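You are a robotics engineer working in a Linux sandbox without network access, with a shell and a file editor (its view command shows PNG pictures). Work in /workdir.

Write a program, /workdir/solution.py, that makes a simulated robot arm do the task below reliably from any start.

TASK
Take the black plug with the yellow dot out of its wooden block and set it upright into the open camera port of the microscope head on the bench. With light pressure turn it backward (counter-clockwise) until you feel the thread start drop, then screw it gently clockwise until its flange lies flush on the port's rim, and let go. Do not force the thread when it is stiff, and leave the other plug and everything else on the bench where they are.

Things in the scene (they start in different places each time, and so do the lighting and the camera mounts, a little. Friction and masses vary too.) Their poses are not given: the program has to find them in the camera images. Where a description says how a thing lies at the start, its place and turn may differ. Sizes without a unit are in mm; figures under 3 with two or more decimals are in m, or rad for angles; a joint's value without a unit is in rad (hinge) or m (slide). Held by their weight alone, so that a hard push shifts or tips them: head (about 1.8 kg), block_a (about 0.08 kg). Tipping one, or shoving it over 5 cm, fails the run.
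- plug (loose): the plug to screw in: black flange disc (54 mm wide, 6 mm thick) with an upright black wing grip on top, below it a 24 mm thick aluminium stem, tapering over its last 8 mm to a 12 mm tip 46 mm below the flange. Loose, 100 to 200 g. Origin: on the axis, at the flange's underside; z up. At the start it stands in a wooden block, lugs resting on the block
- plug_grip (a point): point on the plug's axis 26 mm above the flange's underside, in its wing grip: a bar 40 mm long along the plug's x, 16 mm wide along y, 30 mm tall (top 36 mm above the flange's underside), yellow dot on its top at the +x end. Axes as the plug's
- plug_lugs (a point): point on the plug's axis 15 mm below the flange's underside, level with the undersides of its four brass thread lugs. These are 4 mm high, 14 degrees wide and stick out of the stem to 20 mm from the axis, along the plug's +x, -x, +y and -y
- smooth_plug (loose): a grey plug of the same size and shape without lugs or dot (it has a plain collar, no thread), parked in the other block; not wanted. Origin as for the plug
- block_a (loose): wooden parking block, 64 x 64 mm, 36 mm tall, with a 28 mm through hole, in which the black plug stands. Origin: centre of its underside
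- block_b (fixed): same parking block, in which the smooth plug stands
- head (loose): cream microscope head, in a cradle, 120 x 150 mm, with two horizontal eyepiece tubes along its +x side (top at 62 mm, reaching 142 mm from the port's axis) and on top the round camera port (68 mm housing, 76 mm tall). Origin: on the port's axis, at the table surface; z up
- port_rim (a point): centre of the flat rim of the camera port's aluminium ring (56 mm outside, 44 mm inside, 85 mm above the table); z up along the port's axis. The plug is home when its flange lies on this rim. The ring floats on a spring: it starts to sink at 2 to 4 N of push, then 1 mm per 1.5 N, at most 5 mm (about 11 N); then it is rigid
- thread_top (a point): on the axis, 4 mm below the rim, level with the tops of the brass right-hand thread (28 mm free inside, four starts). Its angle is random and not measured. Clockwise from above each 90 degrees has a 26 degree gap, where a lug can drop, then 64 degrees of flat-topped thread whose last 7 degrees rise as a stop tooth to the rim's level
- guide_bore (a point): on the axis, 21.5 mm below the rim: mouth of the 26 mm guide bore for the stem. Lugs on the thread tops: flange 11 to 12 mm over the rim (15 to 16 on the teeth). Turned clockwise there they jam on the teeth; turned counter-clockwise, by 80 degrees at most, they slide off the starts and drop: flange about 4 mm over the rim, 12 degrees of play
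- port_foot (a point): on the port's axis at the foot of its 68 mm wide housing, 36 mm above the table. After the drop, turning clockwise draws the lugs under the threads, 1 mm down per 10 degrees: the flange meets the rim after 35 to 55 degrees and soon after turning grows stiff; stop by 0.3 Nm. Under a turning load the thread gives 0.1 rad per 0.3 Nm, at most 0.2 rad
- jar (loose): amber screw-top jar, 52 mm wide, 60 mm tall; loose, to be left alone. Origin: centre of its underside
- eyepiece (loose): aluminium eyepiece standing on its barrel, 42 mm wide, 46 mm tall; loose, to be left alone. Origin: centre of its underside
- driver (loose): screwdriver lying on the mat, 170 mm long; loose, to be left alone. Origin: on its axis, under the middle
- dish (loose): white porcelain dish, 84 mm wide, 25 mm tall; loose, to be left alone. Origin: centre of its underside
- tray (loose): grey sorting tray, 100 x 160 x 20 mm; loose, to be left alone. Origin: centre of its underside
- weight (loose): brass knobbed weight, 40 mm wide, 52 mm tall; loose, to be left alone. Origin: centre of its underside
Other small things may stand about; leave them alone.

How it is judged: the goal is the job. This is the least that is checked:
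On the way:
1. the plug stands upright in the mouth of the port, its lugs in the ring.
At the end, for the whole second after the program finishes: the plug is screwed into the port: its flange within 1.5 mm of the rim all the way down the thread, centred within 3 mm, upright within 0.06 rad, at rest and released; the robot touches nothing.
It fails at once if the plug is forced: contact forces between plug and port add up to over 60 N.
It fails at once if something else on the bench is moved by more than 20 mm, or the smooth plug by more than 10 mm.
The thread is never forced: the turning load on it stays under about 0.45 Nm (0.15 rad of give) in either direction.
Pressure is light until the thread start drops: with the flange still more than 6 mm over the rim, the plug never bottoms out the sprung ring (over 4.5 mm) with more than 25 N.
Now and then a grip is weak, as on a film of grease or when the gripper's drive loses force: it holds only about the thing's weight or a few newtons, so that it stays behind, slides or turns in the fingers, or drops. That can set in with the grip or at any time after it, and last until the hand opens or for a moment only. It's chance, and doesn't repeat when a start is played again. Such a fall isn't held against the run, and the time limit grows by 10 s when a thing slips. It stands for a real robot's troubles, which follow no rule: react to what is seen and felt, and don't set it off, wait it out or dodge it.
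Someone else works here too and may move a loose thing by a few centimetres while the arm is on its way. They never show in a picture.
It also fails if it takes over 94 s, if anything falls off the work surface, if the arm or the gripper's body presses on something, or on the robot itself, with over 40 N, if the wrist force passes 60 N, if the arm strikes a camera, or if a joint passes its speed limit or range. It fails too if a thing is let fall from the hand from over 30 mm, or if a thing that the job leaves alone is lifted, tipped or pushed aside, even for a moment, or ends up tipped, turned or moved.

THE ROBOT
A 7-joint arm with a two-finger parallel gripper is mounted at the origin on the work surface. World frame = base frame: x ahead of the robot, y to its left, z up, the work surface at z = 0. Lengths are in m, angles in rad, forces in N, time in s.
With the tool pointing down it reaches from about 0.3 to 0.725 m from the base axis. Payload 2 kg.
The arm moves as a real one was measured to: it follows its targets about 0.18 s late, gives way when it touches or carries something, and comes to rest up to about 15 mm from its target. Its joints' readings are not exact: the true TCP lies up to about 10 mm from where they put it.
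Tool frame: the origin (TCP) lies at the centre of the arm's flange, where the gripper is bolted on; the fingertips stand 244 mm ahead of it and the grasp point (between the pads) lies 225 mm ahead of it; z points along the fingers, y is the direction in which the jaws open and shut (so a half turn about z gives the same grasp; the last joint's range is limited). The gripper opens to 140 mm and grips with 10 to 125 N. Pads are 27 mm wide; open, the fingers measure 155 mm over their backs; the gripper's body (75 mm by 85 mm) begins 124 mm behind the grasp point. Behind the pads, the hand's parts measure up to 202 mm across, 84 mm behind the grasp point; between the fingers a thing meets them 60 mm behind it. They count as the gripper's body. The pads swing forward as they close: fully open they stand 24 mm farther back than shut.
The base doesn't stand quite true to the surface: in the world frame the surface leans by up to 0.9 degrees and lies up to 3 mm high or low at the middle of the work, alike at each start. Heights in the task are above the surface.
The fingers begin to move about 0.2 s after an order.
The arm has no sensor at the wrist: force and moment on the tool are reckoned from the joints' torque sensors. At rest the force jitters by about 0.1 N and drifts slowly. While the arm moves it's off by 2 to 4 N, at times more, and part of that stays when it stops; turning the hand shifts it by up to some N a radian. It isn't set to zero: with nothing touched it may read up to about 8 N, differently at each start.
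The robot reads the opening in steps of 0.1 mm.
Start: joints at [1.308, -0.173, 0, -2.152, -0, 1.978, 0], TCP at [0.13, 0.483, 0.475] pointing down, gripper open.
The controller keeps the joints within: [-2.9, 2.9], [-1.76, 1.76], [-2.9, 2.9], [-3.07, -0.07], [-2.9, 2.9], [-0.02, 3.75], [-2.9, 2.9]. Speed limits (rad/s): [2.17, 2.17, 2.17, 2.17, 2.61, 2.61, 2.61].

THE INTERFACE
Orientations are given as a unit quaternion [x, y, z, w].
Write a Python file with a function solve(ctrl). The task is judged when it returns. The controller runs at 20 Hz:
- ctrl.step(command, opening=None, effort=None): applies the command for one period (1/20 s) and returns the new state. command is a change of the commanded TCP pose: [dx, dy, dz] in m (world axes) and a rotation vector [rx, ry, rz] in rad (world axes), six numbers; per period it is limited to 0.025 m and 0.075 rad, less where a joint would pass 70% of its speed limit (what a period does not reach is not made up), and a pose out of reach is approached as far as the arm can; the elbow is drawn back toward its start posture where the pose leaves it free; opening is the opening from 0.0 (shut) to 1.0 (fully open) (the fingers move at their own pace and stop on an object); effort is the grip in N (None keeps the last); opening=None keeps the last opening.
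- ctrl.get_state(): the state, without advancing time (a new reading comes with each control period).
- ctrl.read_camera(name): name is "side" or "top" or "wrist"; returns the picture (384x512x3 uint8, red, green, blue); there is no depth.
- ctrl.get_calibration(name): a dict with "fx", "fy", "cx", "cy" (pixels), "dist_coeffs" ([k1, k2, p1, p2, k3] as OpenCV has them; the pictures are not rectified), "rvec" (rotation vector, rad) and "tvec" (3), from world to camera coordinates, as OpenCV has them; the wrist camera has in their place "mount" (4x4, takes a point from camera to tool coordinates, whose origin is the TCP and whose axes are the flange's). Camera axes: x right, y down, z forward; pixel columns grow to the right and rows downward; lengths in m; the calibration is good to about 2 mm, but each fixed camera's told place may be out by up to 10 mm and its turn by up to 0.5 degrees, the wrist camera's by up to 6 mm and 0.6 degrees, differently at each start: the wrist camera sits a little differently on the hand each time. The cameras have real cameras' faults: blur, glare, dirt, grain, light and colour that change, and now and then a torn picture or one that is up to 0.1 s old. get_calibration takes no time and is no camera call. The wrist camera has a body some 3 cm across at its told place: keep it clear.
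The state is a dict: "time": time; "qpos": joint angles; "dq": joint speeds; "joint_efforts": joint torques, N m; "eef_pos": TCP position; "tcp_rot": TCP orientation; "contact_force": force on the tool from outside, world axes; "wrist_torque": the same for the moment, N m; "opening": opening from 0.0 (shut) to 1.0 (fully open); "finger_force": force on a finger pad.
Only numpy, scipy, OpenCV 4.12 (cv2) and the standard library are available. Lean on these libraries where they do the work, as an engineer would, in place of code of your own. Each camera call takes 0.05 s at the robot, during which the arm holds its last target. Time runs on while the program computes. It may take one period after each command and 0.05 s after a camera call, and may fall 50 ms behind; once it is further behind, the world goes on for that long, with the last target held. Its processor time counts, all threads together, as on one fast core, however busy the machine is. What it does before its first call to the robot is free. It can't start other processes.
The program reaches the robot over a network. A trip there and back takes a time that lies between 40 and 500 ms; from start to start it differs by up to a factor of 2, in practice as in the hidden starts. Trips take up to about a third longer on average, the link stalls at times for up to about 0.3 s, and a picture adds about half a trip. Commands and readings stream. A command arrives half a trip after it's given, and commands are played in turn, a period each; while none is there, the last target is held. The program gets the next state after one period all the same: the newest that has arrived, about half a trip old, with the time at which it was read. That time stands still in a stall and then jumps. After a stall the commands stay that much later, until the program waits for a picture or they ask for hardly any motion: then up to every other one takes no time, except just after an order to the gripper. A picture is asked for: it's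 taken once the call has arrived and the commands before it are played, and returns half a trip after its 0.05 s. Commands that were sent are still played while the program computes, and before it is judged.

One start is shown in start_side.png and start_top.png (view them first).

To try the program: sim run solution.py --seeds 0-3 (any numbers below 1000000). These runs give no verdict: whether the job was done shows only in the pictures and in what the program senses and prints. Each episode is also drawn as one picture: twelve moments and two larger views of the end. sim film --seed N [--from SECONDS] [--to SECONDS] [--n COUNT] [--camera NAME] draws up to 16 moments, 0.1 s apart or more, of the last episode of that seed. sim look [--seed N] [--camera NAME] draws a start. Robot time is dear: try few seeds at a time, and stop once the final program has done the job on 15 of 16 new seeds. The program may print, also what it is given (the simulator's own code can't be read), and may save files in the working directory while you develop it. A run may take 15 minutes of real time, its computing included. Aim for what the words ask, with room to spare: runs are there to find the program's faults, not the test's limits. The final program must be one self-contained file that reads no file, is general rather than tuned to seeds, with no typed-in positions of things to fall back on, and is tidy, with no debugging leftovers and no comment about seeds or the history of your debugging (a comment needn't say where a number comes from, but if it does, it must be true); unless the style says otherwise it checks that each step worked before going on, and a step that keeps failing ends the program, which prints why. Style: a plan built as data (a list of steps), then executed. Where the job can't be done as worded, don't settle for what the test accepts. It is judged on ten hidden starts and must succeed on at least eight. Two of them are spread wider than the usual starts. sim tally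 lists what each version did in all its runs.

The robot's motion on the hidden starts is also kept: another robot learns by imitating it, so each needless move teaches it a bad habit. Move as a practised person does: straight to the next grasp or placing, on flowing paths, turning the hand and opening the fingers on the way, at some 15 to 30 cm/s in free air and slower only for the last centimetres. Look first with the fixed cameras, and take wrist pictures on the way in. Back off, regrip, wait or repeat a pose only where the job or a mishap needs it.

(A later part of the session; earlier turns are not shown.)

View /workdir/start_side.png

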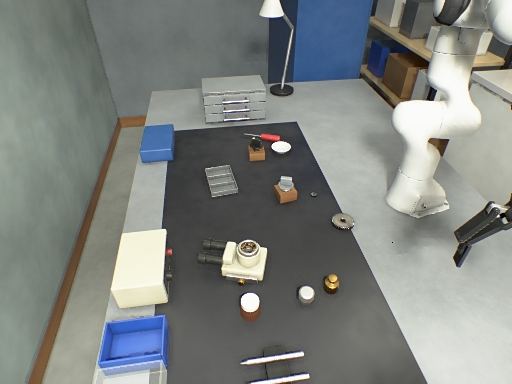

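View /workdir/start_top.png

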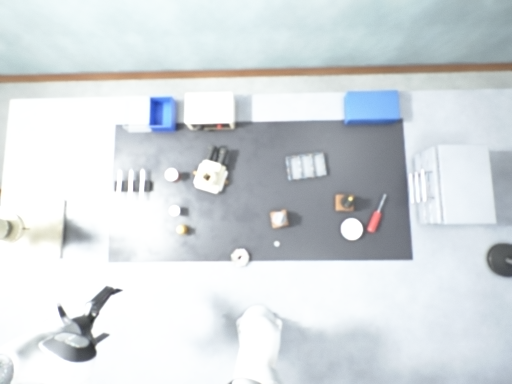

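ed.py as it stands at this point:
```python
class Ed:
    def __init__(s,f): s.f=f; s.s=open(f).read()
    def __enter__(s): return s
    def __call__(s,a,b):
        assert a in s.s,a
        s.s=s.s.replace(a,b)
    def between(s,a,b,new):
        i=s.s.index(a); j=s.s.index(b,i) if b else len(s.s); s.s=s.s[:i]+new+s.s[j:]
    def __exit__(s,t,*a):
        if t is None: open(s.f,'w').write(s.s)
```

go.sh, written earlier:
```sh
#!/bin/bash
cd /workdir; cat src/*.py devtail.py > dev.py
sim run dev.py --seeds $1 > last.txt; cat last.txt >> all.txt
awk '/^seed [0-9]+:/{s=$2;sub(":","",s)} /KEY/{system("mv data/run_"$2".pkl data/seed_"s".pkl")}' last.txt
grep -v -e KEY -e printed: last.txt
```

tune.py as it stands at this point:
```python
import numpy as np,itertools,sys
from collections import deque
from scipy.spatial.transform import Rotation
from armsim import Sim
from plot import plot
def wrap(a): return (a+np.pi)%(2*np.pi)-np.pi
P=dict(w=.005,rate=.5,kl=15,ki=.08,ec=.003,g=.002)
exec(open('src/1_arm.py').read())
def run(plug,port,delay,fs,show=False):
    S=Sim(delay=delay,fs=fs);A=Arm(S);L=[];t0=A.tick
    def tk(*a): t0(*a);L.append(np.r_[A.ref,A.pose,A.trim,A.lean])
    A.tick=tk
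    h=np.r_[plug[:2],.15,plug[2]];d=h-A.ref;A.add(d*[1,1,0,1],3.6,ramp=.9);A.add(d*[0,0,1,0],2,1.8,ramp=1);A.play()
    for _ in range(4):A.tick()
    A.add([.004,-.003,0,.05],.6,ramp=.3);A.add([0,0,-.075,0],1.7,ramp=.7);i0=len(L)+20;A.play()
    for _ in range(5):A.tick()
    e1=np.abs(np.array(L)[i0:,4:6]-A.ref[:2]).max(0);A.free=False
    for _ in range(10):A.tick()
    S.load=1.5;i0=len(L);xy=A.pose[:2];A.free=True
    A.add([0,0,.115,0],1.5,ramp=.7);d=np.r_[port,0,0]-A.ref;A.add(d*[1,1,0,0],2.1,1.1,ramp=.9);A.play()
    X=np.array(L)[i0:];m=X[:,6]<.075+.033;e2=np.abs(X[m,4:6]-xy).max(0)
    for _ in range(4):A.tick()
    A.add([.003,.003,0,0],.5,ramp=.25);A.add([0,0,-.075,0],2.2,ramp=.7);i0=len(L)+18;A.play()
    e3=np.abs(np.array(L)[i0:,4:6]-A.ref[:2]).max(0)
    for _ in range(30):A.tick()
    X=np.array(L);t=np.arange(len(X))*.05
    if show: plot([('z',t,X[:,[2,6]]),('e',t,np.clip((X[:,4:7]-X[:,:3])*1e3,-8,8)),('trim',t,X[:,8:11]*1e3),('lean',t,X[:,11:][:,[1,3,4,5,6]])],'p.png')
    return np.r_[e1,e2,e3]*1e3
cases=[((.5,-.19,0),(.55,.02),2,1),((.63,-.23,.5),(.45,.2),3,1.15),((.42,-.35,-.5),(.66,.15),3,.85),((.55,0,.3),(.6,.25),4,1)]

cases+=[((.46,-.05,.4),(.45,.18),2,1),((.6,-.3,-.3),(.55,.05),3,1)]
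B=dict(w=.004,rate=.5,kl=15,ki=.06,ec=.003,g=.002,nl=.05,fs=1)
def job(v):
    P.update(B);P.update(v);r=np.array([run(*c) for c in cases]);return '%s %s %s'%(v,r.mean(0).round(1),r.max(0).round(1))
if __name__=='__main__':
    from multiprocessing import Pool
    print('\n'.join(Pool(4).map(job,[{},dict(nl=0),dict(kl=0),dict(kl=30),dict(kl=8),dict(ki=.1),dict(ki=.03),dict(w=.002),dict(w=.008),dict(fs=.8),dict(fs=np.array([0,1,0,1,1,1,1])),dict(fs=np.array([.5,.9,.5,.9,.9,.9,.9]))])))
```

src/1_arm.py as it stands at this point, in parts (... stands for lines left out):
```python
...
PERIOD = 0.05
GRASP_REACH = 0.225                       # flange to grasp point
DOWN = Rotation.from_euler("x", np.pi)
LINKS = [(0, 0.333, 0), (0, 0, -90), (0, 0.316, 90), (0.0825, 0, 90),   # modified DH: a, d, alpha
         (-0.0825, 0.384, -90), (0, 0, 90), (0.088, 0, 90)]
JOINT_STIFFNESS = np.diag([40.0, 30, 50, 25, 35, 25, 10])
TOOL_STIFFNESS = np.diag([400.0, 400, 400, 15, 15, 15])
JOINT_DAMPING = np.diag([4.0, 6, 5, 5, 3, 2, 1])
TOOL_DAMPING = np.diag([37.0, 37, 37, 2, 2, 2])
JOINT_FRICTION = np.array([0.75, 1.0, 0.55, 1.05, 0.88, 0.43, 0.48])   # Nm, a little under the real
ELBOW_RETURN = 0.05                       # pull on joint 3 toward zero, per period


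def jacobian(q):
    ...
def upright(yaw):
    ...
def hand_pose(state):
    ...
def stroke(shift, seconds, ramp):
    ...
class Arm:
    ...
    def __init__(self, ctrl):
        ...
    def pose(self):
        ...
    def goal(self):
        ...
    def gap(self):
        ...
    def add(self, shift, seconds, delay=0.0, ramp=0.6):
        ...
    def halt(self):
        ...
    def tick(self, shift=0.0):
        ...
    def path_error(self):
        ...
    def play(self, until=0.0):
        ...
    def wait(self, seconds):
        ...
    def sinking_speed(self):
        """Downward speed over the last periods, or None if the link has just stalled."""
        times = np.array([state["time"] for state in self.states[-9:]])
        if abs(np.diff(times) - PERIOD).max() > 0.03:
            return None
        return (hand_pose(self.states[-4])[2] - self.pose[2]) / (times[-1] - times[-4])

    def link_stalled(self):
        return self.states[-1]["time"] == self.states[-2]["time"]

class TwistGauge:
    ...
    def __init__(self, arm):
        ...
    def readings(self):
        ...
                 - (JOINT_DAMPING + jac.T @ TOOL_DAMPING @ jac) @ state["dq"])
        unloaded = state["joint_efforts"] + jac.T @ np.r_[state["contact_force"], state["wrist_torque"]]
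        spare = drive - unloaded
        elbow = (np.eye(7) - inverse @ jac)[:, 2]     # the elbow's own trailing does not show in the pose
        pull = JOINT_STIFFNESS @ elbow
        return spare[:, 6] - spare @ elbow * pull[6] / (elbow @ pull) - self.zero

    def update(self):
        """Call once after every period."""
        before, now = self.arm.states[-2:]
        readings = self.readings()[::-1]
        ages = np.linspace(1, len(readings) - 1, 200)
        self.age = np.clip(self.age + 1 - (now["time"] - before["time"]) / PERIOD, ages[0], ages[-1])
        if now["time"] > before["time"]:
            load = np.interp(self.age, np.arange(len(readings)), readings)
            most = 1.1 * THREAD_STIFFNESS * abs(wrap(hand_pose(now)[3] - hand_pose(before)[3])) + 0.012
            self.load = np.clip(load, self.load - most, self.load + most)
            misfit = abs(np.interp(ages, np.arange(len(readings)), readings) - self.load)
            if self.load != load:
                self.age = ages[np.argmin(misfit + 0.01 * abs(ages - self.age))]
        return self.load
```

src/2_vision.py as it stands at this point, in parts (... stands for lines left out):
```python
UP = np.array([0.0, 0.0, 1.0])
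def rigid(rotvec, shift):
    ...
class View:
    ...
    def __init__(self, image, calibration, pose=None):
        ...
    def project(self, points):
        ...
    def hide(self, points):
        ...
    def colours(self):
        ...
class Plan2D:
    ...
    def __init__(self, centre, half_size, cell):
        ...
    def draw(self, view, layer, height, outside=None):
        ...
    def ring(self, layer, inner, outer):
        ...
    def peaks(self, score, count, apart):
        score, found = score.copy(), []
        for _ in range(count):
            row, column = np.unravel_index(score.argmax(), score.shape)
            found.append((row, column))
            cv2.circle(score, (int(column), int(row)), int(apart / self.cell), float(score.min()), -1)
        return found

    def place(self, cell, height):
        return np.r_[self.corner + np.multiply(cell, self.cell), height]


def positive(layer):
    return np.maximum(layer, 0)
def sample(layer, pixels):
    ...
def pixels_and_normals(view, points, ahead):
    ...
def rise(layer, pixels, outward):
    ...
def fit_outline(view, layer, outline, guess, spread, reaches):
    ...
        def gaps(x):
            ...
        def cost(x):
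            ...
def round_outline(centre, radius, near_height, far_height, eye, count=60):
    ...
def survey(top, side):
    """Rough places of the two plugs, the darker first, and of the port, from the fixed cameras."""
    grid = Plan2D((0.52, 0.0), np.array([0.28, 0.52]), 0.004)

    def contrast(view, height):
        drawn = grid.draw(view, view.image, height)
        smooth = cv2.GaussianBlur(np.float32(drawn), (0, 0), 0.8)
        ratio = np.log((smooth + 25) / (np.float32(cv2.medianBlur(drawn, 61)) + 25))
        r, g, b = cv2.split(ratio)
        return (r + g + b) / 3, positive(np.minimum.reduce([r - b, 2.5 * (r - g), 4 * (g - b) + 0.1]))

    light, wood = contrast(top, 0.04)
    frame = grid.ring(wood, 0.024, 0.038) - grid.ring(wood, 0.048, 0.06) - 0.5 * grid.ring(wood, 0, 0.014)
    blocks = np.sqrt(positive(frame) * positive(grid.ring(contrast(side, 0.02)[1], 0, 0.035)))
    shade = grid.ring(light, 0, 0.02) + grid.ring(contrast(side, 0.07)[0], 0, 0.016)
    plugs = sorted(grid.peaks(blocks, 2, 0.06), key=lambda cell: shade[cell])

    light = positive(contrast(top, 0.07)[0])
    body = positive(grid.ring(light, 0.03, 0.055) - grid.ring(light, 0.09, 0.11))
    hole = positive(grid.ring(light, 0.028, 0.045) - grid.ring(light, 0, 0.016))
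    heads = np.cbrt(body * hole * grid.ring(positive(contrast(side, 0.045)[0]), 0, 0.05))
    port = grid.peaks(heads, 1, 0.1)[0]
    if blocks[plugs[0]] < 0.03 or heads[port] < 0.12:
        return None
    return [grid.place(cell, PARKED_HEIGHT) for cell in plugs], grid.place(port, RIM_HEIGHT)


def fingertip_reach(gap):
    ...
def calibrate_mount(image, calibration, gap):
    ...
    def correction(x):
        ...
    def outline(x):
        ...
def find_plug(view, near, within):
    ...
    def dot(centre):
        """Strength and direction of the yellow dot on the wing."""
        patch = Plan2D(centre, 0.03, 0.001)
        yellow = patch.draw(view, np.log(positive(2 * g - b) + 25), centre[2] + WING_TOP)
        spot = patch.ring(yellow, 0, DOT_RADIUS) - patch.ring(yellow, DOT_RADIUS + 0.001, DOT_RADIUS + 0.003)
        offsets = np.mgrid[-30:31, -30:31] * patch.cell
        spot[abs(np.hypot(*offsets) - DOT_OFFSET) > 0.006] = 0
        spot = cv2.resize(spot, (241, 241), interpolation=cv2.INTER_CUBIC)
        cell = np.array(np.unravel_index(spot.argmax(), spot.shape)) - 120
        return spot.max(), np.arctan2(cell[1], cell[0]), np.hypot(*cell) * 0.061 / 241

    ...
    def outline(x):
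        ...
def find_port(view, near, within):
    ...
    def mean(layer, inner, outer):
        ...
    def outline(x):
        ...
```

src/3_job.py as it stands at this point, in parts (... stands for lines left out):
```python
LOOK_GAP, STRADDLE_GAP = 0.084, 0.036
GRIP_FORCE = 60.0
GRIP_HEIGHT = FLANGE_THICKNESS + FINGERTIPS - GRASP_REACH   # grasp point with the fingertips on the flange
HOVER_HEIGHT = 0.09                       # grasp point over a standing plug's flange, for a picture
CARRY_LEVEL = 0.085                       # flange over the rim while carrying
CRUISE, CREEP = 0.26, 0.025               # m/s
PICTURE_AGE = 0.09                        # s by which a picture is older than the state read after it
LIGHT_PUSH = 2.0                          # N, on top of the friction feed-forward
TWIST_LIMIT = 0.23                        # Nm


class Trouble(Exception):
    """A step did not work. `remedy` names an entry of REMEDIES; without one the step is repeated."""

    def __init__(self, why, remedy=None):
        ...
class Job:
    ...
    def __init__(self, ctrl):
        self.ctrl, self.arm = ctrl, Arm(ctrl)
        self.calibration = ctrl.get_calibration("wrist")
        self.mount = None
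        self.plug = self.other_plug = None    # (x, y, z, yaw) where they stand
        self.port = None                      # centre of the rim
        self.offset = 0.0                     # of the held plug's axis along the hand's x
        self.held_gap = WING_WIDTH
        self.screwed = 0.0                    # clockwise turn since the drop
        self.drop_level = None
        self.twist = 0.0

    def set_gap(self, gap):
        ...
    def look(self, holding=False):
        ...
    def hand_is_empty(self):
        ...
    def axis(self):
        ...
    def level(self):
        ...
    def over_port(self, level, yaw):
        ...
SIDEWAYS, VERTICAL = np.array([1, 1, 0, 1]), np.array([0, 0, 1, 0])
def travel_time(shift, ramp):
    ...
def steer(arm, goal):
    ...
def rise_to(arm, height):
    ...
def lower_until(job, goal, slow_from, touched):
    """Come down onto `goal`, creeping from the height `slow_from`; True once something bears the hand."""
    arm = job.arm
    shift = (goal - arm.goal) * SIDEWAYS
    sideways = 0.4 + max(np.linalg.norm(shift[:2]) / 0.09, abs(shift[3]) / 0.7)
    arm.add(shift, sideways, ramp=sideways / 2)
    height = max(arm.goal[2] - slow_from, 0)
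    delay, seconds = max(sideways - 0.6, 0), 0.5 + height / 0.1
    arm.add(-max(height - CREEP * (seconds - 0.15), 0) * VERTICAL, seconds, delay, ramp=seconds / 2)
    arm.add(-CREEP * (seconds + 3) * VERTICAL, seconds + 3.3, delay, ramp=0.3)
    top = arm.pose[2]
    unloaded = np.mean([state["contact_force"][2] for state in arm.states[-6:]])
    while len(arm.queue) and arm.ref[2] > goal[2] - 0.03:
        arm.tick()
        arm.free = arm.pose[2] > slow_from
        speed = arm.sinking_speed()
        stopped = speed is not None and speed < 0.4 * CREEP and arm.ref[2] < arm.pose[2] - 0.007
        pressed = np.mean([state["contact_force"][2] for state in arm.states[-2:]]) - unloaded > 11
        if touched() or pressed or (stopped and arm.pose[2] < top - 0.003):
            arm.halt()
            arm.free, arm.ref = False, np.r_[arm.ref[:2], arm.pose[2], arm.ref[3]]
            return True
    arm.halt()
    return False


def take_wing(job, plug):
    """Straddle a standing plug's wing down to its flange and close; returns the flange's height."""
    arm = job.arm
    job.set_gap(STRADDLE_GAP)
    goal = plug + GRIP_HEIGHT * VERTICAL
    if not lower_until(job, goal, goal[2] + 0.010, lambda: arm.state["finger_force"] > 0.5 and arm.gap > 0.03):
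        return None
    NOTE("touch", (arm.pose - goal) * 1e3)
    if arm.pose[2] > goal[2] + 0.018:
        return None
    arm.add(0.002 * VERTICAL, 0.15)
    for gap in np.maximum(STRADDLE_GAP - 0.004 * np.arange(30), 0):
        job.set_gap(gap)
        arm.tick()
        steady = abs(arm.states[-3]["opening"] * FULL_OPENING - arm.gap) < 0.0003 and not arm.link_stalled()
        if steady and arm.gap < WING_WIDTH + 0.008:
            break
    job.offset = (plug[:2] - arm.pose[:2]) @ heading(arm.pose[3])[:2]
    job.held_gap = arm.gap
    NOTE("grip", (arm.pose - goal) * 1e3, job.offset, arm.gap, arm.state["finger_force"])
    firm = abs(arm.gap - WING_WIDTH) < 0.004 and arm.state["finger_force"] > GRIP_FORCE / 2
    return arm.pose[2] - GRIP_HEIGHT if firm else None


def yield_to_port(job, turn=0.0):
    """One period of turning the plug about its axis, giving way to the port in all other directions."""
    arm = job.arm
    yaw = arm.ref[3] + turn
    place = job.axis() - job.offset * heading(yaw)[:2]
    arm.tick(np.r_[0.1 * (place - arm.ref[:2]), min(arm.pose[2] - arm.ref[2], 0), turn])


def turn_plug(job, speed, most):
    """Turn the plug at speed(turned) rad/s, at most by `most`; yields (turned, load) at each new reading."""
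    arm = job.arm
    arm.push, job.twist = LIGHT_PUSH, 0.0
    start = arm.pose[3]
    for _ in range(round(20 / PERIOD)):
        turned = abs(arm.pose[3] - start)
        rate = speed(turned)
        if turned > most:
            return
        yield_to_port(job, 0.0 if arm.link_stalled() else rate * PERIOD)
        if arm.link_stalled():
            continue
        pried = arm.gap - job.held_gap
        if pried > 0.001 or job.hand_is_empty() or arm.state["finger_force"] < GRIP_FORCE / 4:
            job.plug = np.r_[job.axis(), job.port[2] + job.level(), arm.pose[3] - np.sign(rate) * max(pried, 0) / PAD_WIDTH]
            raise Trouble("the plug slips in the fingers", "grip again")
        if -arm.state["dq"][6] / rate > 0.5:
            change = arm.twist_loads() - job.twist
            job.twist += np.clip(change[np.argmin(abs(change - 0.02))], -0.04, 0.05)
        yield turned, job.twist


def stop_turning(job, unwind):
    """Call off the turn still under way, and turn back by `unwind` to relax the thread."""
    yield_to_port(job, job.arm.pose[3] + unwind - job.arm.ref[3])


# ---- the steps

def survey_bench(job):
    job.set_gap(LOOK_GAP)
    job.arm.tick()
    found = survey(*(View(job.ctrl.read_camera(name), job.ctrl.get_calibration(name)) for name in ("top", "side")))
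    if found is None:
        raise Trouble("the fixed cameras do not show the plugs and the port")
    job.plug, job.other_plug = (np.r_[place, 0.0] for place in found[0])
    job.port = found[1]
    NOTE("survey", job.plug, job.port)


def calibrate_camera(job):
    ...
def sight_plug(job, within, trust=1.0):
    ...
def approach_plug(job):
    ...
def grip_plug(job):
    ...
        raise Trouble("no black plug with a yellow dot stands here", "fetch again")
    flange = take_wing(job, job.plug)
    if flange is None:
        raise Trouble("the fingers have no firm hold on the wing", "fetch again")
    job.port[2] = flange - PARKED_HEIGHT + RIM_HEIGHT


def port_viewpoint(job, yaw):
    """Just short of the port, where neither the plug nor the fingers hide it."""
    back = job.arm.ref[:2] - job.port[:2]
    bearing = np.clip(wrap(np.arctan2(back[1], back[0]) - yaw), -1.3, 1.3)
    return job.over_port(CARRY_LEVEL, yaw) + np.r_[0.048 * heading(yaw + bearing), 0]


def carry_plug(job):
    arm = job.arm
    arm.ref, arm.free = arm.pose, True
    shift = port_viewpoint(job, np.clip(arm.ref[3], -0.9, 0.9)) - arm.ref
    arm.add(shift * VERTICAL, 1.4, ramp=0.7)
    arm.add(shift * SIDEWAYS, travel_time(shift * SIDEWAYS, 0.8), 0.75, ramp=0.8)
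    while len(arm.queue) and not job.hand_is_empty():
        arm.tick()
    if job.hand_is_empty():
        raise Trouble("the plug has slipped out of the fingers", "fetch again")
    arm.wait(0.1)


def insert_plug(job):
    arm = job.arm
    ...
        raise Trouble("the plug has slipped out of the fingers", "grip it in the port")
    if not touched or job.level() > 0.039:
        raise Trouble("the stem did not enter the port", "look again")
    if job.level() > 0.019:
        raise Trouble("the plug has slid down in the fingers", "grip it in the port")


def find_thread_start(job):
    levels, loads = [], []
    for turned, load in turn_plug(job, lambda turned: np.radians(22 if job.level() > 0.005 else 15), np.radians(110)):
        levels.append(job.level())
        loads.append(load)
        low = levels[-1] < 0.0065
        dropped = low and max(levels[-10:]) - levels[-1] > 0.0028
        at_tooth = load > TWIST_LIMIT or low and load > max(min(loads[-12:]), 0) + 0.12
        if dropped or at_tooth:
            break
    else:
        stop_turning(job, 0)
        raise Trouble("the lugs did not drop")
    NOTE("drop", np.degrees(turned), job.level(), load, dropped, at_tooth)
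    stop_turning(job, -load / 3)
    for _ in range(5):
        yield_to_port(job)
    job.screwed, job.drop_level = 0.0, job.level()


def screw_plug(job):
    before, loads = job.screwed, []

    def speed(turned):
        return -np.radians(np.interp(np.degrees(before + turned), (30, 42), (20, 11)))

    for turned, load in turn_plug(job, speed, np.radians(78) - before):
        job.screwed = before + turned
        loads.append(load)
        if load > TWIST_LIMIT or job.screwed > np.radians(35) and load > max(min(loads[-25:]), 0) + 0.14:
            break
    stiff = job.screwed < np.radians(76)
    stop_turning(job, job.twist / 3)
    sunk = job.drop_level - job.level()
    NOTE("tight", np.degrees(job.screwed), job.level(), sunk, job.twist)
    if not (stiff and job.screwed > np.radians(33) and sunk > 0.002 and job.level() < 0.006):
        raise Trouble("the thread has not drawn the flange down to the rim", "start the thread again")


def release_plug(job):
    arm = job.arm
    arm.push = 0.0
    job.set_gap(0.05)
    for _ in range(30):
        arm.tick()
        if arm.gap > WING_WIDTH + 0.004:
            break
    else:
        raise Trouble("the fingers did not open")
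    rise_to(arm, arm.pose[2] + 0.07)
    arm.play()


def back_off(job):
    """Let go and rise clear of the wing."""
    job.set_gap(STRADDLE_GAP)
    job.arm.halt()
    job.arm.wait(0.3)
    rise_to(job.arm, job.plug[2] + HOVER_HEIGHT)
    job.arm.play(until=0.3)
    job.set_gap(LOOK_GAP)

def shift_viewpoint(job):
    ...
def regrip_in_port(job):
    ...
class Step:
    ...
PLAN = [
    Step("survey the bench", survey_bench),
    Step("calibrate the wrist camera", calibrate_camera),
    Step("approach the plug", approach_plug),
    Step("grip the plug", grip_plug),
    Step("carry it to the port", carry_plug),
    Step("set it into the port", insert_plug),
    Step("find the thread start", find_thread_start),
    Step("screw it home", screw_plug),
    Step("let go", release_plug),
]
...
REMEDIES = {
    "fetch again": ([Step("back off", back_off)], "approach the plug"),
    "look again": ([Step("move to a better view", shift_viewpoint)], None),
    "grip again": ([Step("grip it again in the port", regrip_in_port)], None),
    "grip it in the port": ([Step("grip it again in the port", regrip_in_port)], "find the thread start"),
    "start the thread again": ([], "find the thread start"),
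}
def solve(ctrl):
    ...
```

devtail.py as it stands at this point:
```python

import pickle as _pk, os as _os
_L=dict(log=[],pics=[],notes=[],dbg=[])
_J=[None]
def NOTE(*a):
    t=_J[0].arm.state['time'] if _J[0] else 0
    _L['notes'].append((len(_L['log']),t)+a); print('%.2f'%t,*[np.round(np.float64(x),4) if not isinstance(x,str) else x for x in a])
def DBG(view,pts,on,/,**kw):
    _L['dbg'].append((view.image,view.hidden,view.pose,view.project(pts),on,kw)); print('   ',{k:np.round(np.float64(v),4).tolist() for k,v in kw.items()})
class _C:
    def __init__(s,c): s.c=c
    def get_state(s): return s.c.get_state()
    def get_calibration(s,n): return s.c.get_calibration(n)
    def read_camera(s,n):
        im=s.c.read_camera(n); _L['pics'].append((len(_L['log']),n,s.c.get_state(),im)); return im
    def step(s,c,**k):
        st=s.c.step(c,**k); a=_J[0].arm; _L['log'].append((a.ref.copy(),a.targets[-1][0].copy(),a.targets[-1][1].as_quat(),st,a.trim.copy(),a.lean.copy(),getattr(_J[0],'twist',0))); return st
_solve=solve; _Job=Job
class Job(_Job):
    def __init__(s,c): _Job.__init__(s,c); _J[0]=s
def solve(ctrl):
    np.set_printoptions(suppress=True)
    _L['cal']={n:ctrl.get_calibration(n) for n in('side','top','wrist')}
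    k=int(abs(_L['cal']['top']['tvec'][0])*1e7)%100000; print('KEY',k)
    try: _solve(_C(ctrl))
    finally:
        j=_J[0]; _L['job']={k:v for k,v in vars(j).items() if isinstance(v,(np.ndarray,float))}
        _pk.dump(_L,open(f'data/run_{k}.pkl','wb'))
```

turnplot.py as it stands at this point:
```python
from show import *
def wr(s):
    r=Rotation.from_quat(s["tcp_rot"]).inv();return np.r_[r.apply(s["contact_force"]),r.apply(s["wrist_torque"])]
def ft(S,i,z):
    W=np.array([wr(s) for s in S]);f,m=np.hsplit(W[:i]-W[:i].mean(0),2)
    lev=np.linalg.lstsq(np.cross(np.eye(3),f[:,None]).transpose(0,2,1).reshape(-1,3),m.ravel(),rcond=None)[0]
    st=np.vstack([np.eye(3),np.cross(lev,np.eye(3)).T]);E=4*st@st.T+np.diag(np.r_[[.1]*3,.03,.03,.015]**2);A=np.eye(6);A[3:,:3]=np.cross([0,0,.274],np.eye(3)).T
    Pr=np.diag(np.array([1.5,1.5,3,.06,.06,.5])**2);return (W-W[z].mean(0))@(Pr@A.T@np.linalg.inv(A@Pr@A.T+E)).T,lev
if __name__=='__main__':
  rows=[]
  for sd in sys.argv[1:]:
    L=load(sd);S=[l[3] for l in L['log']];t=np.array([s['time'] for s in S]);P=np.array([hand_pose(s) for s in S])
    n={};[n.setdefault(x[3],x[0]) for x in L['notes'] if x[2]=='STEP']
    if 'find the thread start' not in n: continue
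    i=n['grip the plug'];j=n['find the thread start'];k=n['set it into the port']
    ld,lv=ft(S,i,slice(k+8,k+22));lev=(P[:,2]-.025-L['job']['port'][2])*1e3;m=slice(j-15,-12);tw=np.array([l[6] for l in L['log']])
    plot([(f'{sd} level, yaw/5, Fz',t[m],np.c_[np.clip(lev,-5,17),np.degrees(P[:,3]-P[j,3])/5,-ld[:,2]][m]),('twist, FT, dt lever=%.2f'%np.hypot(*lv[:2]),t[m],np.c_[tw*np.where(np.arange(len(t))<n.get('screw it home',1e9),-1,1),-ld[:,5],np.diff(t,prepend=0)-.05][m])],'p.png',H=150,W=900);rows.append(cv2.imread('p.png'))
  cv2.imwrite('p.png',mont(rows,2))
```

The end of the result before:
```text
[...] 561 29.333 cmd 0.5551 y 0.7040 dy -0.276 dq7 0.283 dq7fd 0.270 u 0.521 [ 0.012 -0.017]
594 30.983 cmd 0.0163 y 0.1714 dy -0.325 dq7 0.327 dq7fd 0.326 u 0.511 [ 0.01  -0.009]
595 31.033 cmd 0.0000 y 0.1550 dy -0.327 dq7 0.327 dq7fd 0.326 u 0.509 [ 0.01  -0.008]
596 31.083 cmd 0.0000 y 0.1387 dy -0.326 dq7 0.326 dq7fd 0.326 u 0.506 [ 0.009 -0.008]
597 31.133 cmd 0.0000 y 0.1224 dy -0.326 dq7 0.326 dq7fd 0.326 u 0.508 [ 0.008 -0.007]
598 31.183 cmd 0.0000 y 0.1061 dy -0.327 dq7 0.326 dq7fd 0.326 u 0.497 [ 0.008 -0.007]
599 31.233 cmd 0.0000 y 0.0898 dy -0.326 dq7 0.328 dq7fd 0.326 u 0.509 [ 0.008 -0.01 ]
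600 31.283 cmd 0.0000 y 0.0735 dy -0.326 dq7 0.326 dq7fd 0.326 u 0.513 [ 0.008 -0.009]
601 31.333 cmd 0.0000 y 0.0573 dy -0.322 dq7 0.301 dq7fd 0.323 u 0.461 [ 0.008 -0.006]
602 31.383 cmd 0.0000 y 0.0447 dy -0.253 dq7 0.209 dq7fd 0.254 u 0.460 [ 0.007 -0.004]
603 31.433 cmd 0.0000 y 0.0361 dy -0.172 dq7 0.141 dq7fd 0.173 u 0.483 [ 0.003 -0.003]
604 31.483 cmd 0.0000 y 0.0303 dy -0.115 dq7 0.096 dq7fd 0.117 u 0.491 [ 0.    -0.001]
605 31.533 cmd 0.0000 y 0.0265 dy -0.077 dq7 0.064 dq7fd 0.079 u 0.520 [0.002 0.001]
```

```bash
cd /workdir; python3 - <<'E'
from ed import Ed
with Ed('src/1_arm.py') as r:
    r("JOINT_DAMPING = np.diag([4.0, 6, 5, 5, 3, 2, 1])","JOINT_DAMPING = np.diag([4.0, 6, 5, 5, 3, 2, 1.35])")
    r('''    def update(self):''','''    def at_rest(self):
        """The load once the target has stood still for a while, when its age does not matter."""
        self.load = self.readings()[-2]
        return self.load

    def update(self):''')
    r('''        times = np.array([state["time"] for state in self.states[-9:]])
        if abs(np.diff(times) - PERIOD).max() > 0.03:
            return None
        return (hand_pose(self.states[-4])[2] - self.pose[2]) / (times[-1] - times[-4])

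    def link_stalled(self):
        return self.states[-1]["time"] == self.states[-2]["time"]
''','''        if not self.link_steady(8):
            return None
        return (hand_pose(self.states[-4])[2] - self.pose[2]) / (self.state["time"] - self.states[-4]["time"])

    def link_steady(self, periods):
        """Whether the latest readings came in on time."""
        times = [state["time"] for state in self.states[-periods - 1:]]
        return abs(np.diff(times) - PERIOD).max() < 0.02
''')
with Ed('src/2_vision.py') as r:
    r('''    return [grid.place(cell, PARKED_HEIGHT) for cell in plugs], grid.place(port, RIM_HEIGHT)
''','''    plugs = [grid.place(cell, PARKED_HEIGHT) for cell in plugs]
    return [np.r_[place, rough_wing_yaw(top, place)] for place in plugs], grid.place(port, RIM_HEIGHT)


def rough_wing_yaw(top, place):
    """The wing's direction, from where the top camera sees the dot against the block's middle."""
    r, g, b = cv2.split(np.float32(top.image))
    patch = Plan2D(place, 0.06, 0.002)
    wood = patch.draw(top, (r - b) / (r + b + 50), 0.025)
    block = patch.ring(wood, 0.026, 0.036) - patch.ring(wood, 0.046, 0.052) - 0.5 * patch.ring(wood, 0, 0.02)
    centre = patch.place(patch.peaks(np.where(patch.radii() < 0.015, block, block.min()), 1, 0)[0], 0)
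    patch = Plan2D(centre, 0.036, 0.001)
    yellow = patch.draw(top, 2 * g - b, PARKED_HEIGHT + WING_TOP)
    spot = patch.ring(yellow, 0, DOT_RADIUS) - patch.ring(yellow, 0.008, 0.013)
    dot = patch.place(patch.peaks(np.where(patch.radii() < 0.018, spot, spot.min()), 1, 0)[0], 0)
    return wrap(np.arctan2(*(dot - centre)[1::-1]), np.pi)
''')
    r('''    def place(self''','''    def radii(self):
        """Each cell's distance from the grid's middle."""
        return np.hypot(*(np.indices(self.shape) - (self.shape[:, None, None] - 1) / 2)) * self.cell

    def place(self''')
    r('''        offsets = np.mgrid[-30:31, -30:31] * patch.cell
        spot[abs(np.hypot(*offsets) - DOT_OFFSET) > 0.006] = 0''','''        spot[abs(patch.radii() - DOT_OFFSET) > 0.006] = 0''')
with Ed('src/3_job.py') as r:
    r('''    job.plug, job.other_plug = (np.r_[place, 0.0] for place in found[0])
    job.port = found[1]
''','''    (job.plug, job.other_plug), job.port = found
''')
    r("        self.twist = 0.0\n","        self.gauge = None\n")
    r('''    top = arm.pose[2]
''','''    top = arm.goal[2] + 0
''')
    r("    top = arm.goal[2] + 0\n","")
    r("    shift = (goal - arm.goal) * SIDEWAYS\n","    top = arm.goal[2]\n    shift = (goal - arm.goal) * SIDEWAYS\n")
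    r("top - 0.003","top - 0.006")
    r("and not arm.link_stalled()","and arm.link_steady(2)")
    r.between("def turn_plug","# ---- the steps",'''def settle(job, periods):
    """Stop turning, bear lightly on the plug and let the arm come to rest; returns the load."""
    for _ in range(periods):
        yield_to_port(job)
    for _ in range(40):
        if job.arm.link_steady(periods):
            break
        yield_to_port(job)
    return job.gauge.at_rest()


def turn_plug(job, speed, most):
    """Turn at speed(turned) rad/s, at most by `most`; yields (turned, load against it) at each reading."""
    arm = job.arm
    arm.push = LIGHT_PUSH
    start = arm.pose[3]
    for _ in range(round(20 / PERIOD)):
        turned = abs(arm.pose[3] - start)
        if turned > most:
            return
        rate = speed(turned)
        yield_to_port(job, rate * PERIOD)
        load = job.gauge.update() if arm.link_steady(1) else settle(job, 6)   # never turn on blind
        pried = arm.gap - job.held_gap
        if pried > 0.001 or job.hand_is_empty() or arm.state["finger_force"] < GRIP_FORCE / 4:
            behind = np.sign(rate) * max(pried, 0) / PAD_WIDTH
            job.plug = np.r_[job.axis(), job.port[2] + job.level(), arm.pose[3] - behind]
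            call_off_turn(job, -behind)
            raise Trouble("the plug slips in the fingers", "grip again")
        yield turned, -np.sign(rate) * load


def call_off_turn(job, back=0.0):
    """Drop the part of the turn that the arm has not yet made."""
    yield_to_port(job, job.arm.pose[3] + back - job.arm.ref[3])


''')
    r("    job.held_gap = arm.gap\n","    job.held_gap, job.gauge = arm.gap, None\n")
    r.between("def find_thread_start","def release_plug",'''def find_thread_start(job):
    job.gauge = job.gauge or TwistGauge(job.arm)
    levels, loads = [], []

    def speed(turned):
        return np.radians(21 if job.level() > 0.005 else 14)

    for turned, load in turn_plug(job, speed, np.radians(110)):
        levels.append(job.level())
        loads.append(load)
        low = levels[-1] < 0.0065
        dropped = low and max(levels[-10:]) - levels[-1] > 0.0028
        stiff = load > TWIST_LIMIT or low and load > max(min(loads[-12:]), 0.03) + 0.13
        if dropped or stiff:                  # stiff: a lug in its gap has met the next tooth
            break
    NOTE("drop", np.degrees(turned), job.level(), load, dropped, stiff)
    call_off_turn(job, -max(load, 0) / THREAD_STIFFNESS)
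    settle(job, 5)
    if not (dropped or stiff) or job.level() > 0.0085:
        job.plug = np.r_[job.axis(), job.port[2] + job.level(), job.arm.pose[3]]
        raise Trouble("the lugs have not dropped", "grip again")
    job.drop_yaw, job.drop_level = job.arm.pose[3], job.level()


def screw_plug(job):
    arm = job.arm
    job.gauge = job.gauge or TwistGauge(arm)
    loads = []

    def screwed():
        return np.degrees(job.drop_yaw - arm.pose[3])

    def speed(turned):
        return -np.radians(np.interp(screwed(), (28, 42), (18, 10)))

    tight = False
    for turned, load in turn_plug(job, speed, np.radians(80 - screwed())):
        loads.append(load)
        if load > TWIST_LIMIT or load > max(min(loads[-25:]), 0) + 0.12 and len(loads) > 12:
            if screwed() < 30:
                break
            yield_to_port(job, (arm.pose[3] - arm.ref[3]) * 0.25)
            rest = settle(job, 6)
            NOTE("rest", screwed(), load, rest)
            tight = rest > 0.12
            if tight:
                break
            loads.clear()
    sunk = job.drop_level - job.level()
    NOTE("tight", screwed(), job.level(), sunk, load)
    if not (tight and sunk > 0.002 and job.level() < 0.005):
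        call_off_turn(job)
        settle(job, 5)
        raise Trouble("the thread has not drawn the flange down to the rim", "start the thread again")


''')
    r('''        self.screwed = 0.0                    # clockwise turn since the drop
        self.drop_level = None
''','''        self.drop_yaw = self.drop_level = None   # where the lugs dropped into their gaps
''')
    r("TWIST_LIMIT = 0.23","TWIST_LIMIT = 0.25")
    r.between("def port_viewpoint","    arm.add(shift * VERTICAL, 1.4",'''def carry_plug(job):
    """Lift the plug out and stop just short of the port, where neither plug nor fingers hide it."""
    arm = job.arm
    arm.ref, arm.free = arm.pose, True
    back = np.arctan2(*(arm.ref[:2] - job.port[:2])[::-1])
    yaw = back - np.clip(wrap(back - arm.ref[3]), -1.7, 1.7)      # the gripper hides what lies ahead of it
    yaw = np.arctan2(job.port[1], job.port[0]) + np.clip(yaw - np.arctan2(job.port[1], job.port[0]), -1.1, 0.6)
    aside = 0.048 * heading(yaw + np.clip(wrap(back - yaw), -1.3, 1.3))
    shift = job.over_port(CARRY_LEVEL, yaw) + np.r_[aside, 0] - arm.ref
''')
with Ed('devtail.py') as r:
    r("getattr(_J[0],'twist',0)","_J[0].gauge.load if _J[0].gauge else 0")
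with Ed('turnplot.py') as r:
    r("tw*np.where(np.arange(len(t))<n.get('screw it home',1e9),-1,1)","np.roll(tw,-1)")
E
./go.sh 4-7 | grep -v STEP; python3 turnplot.py 4 5 6 7; cp p.png p2.png; python3 show.py p 4
```

View /workdir/p2.png

View /workdir/p.png

```text
seed 4: ran (22.44 s, 0.05 s of it while the program computed)
  peaks (forces smoothed over 0.04 s; joint_speed as a share of its limit): {'wrist_N': 7.42, 'joint_speed': 0.39}
    0.02 survey [ 0.492  -0.02    0.051   0.7854] [0.576 0.112 0.085]
        {'x': [0.0019, 0.0001, -0.0027, -0.0003, 0.0003, -0.0008], 'on': 0.9844}
        {'x': [0.5099, -0.03, 0.0263, 0.9314], 'dot': 0.59, 'dist': 0.0123, 'on': 0.9167}
        {'x': [0.5056, -0.0287, 0.0267, 0.9179], 'dot': 0.694, 'dist': 0.0108, 'on': 0.6333}
    6.55 touch [ 0.6503 -0.3914  0.5748 -5.213 ]
    7.30 grip [ 0.5812  0.3149  1.6767 -3.6352] -0.0006 0.0138 59.702
        {'x': [0.5851, 0.1073, 0.0217], 'score': [0.1078, 0.0047], 'on': 0.65}
    12.97 seated [-0.0559  2.4941  6.4117 -2.3782] 0.0104
    15.42 drop 44.2476 0.0067 0.2667 0.0 1.0
    19.72 rest 56.5838 0.1515 0.1903
    19.72 tight 56.5838 0.0006 0.0062 0.1515
    the plug is screwed home
seed 5: ran (20.07 s, 0.05 s of it while the program computed)
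  peaks (forces smoothed over 0.04 s; joint_speed as a share of its limit): {'wrist_N': 7.26, 'joint_speed': 0.38}
    0.02 survey [ 0.464  -0.012   0.051  -0.0768] [0.628 0.14  0.085]
        {'x': [0.0045, 0.0015, -0.0015, -0.0015, 0.0007, -0.0029], 'on': 1.0}
        {'x': [0.4763, -0.0233, 0.0271, -0.0444], 'dot': 0.959, 'dist': 0.0114, 'on': 0.6167}
        {'x': [0.4725, -0.0215, 0.0266, -0.0666], 'dot': 0.9539, 'dist': 0.0114, 'on': 0.7667}
    6.29 touch [ 0.2829 -0.1309  0.735  -4.8422]
    7.04 grip [ 1.3921 -0.6034  1.4343 -6.689 ] -0.0014 0.0138 59.7574
        {'x': [0.6345, 0.1319, 0.0224], 'score': [0.1615, 0.0046], 'on': 0.6167}
    11.95 seated [-0.1354  1.76    6.8978  0.3773] 0.0109
    13.20 drop 19.0821 0.0061 0.1152 1.0 0.0
    17.35 rest 53.8857 0.1612 0.2025
    17.35 tight 53.8857 0.0008 0.0046 0.1612
    the plug is screwed home
seed 6: ran (28.52 s, 0.05 s of it while the program computed)
  peaks (forces smoothed over 0.04 s; joint_speed as a share of its limit): {'wrist_N': 7.21, 'joint_speed': 0.41}
    0.01 survey [ 0.58   -0.368   0.051  -0.3218] [ 0.64  -0.004  0.085]
        {'x': [-0.0003, 0.0017, 0.0054, -0.0002, 0.0002, -0.0005], 'on': 0.7656}
        {'x': [0.587, -0.3815, 0.0268, 2.4805], 'dot': 0.1793, 'dist': 0.0173, 'on': 0.45}
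        {'x': [0.5848, -0.3761, 0.0269, -0.3964], 'dot': 0.7655, 'dist': 0.0118, 'on': 0.8}
    7.55 touch [ 1.3029 -0.6311  4.0554 -2.889 ]
    8.30 grip [ 2.2584 -0.3155  5.3533 -2.4974] -0.0022 0.0137 60.1044
        {'x': [0.6449, -0.0109, 0.0216], 'score': [0.0139, 0.0023], 'on': 0.6167}
    14.32 seated [ 1.596   2.9916 -4.195  -2.535 ] -0.0002
    15.07 drop 5.5791 -0.0008 0.1632 0.0 1.0
    19.67 rest 54.0725 0.2461 0.301
    19.67 tight 54.0725 -0.0022 0.0015 0.2461
    screw it home: the thread has not drawn the flange down to the rim
    24.97 drop 56.3983 -0.0012 0.2533 0.0 1.0
    25.32 tight 0.1418 -0.0011 -0.0 3.6039
    screw it home: the thread has not drawn the flange down to the rim
    25.67 drop 0.0 -0.001 3.2671 0.0 1.0
    26.01 tight 0.1133 -0.001 -0.0 6.6915
    screw it home: the thread has not drawn the flange down to the rim
    26.37 drop 0.0 -0.0003 6.8469 0.0 1.0
    26.71 tight -0.5201 -0.0005 0.0 6.8003
    screw it home: the thread has not drawn the flange down to the rim
    giving up: 'screw it home' failed 4 times
seed 7: ran (25.72 s, 0.05 s of it while the program computed)
  peaks (forces smoothed over 0.04 s; joint_speed as a share of its limit): {'wrist_N': 8.0, 'joint_speed': 0.32}
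    0.02 survey [ 0.452  -0.356   0.051   0.4324] [0.54  0.272 0.085]
        {'x': [-0.0001, -0.0012, 0.0025, -0.0, 0.0004, 0.0012], 'on': 1.0}
        {'x': [0.4524, -0.3904, 0.0272, 2.6909], 'dot': 0.1677, 'dist': 0.0174, 'on': 0.2}
        {'x': [0.4559, -0.3644, 0.0271, 0.7854], 'dot': 0.6467, 'dist': 0.0132, 'on': 0.5833}
    7.65 touch [ 1.0463 -0.4367  2.9266 -6.7436]
    8.35 grip [ 1.6021 -0.9365  4.3151 -3.1367] -0.0005 0.0137 60.0296
        {'x': [0.5479, 0.2667, 0.0218], 'score': [0.0353, 0.0033], 'on': 0.5833}
    15.10 seated [-1.2847  2.3826  5.6959 -5.5055] 0.0097
    20.30 drop 93.9507 0.0055 0.2409 0.0 1.0
    20.65 tight 1.3445 0.0054 0.0001 0.787
    screw it home: the thread has not drawn the flange down to the rim
    21.26 drop 2.4544 0.0051 0.2583 0.0 1.0
    21.60 tight 1.3299 0.005 0.0 0.6453
    screw it home: the thread has not drawn the flange down to the rim
    22.25 drop 2.5347 0.005 0.2619 0.0 1.0
    22.85 tight 5.2316 0.005 -0.0 0.2646
    screw it home: the thread has not drawn the flange down to the rim
    23.65 drop 5.0397 0.0031 0.2195 0.0 1.0
    24.01 tight 1.5884 0.0031 -0.0 0.3647
    screw it home: the thread has not drawn the flange down to the rim
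    giving up: 'screw it home' failed 4 times
seed 4 drawn, picture: /workdir/pics/film_23_4.png
seed 5 drawn, picture: /workdir/pics/film_23_5.png
seed 6 drawn, picture: /workdir/pics/film_23_6.png
seed 7 drawn, picture: /workdir/pics/film_23_7.png
4 run
```

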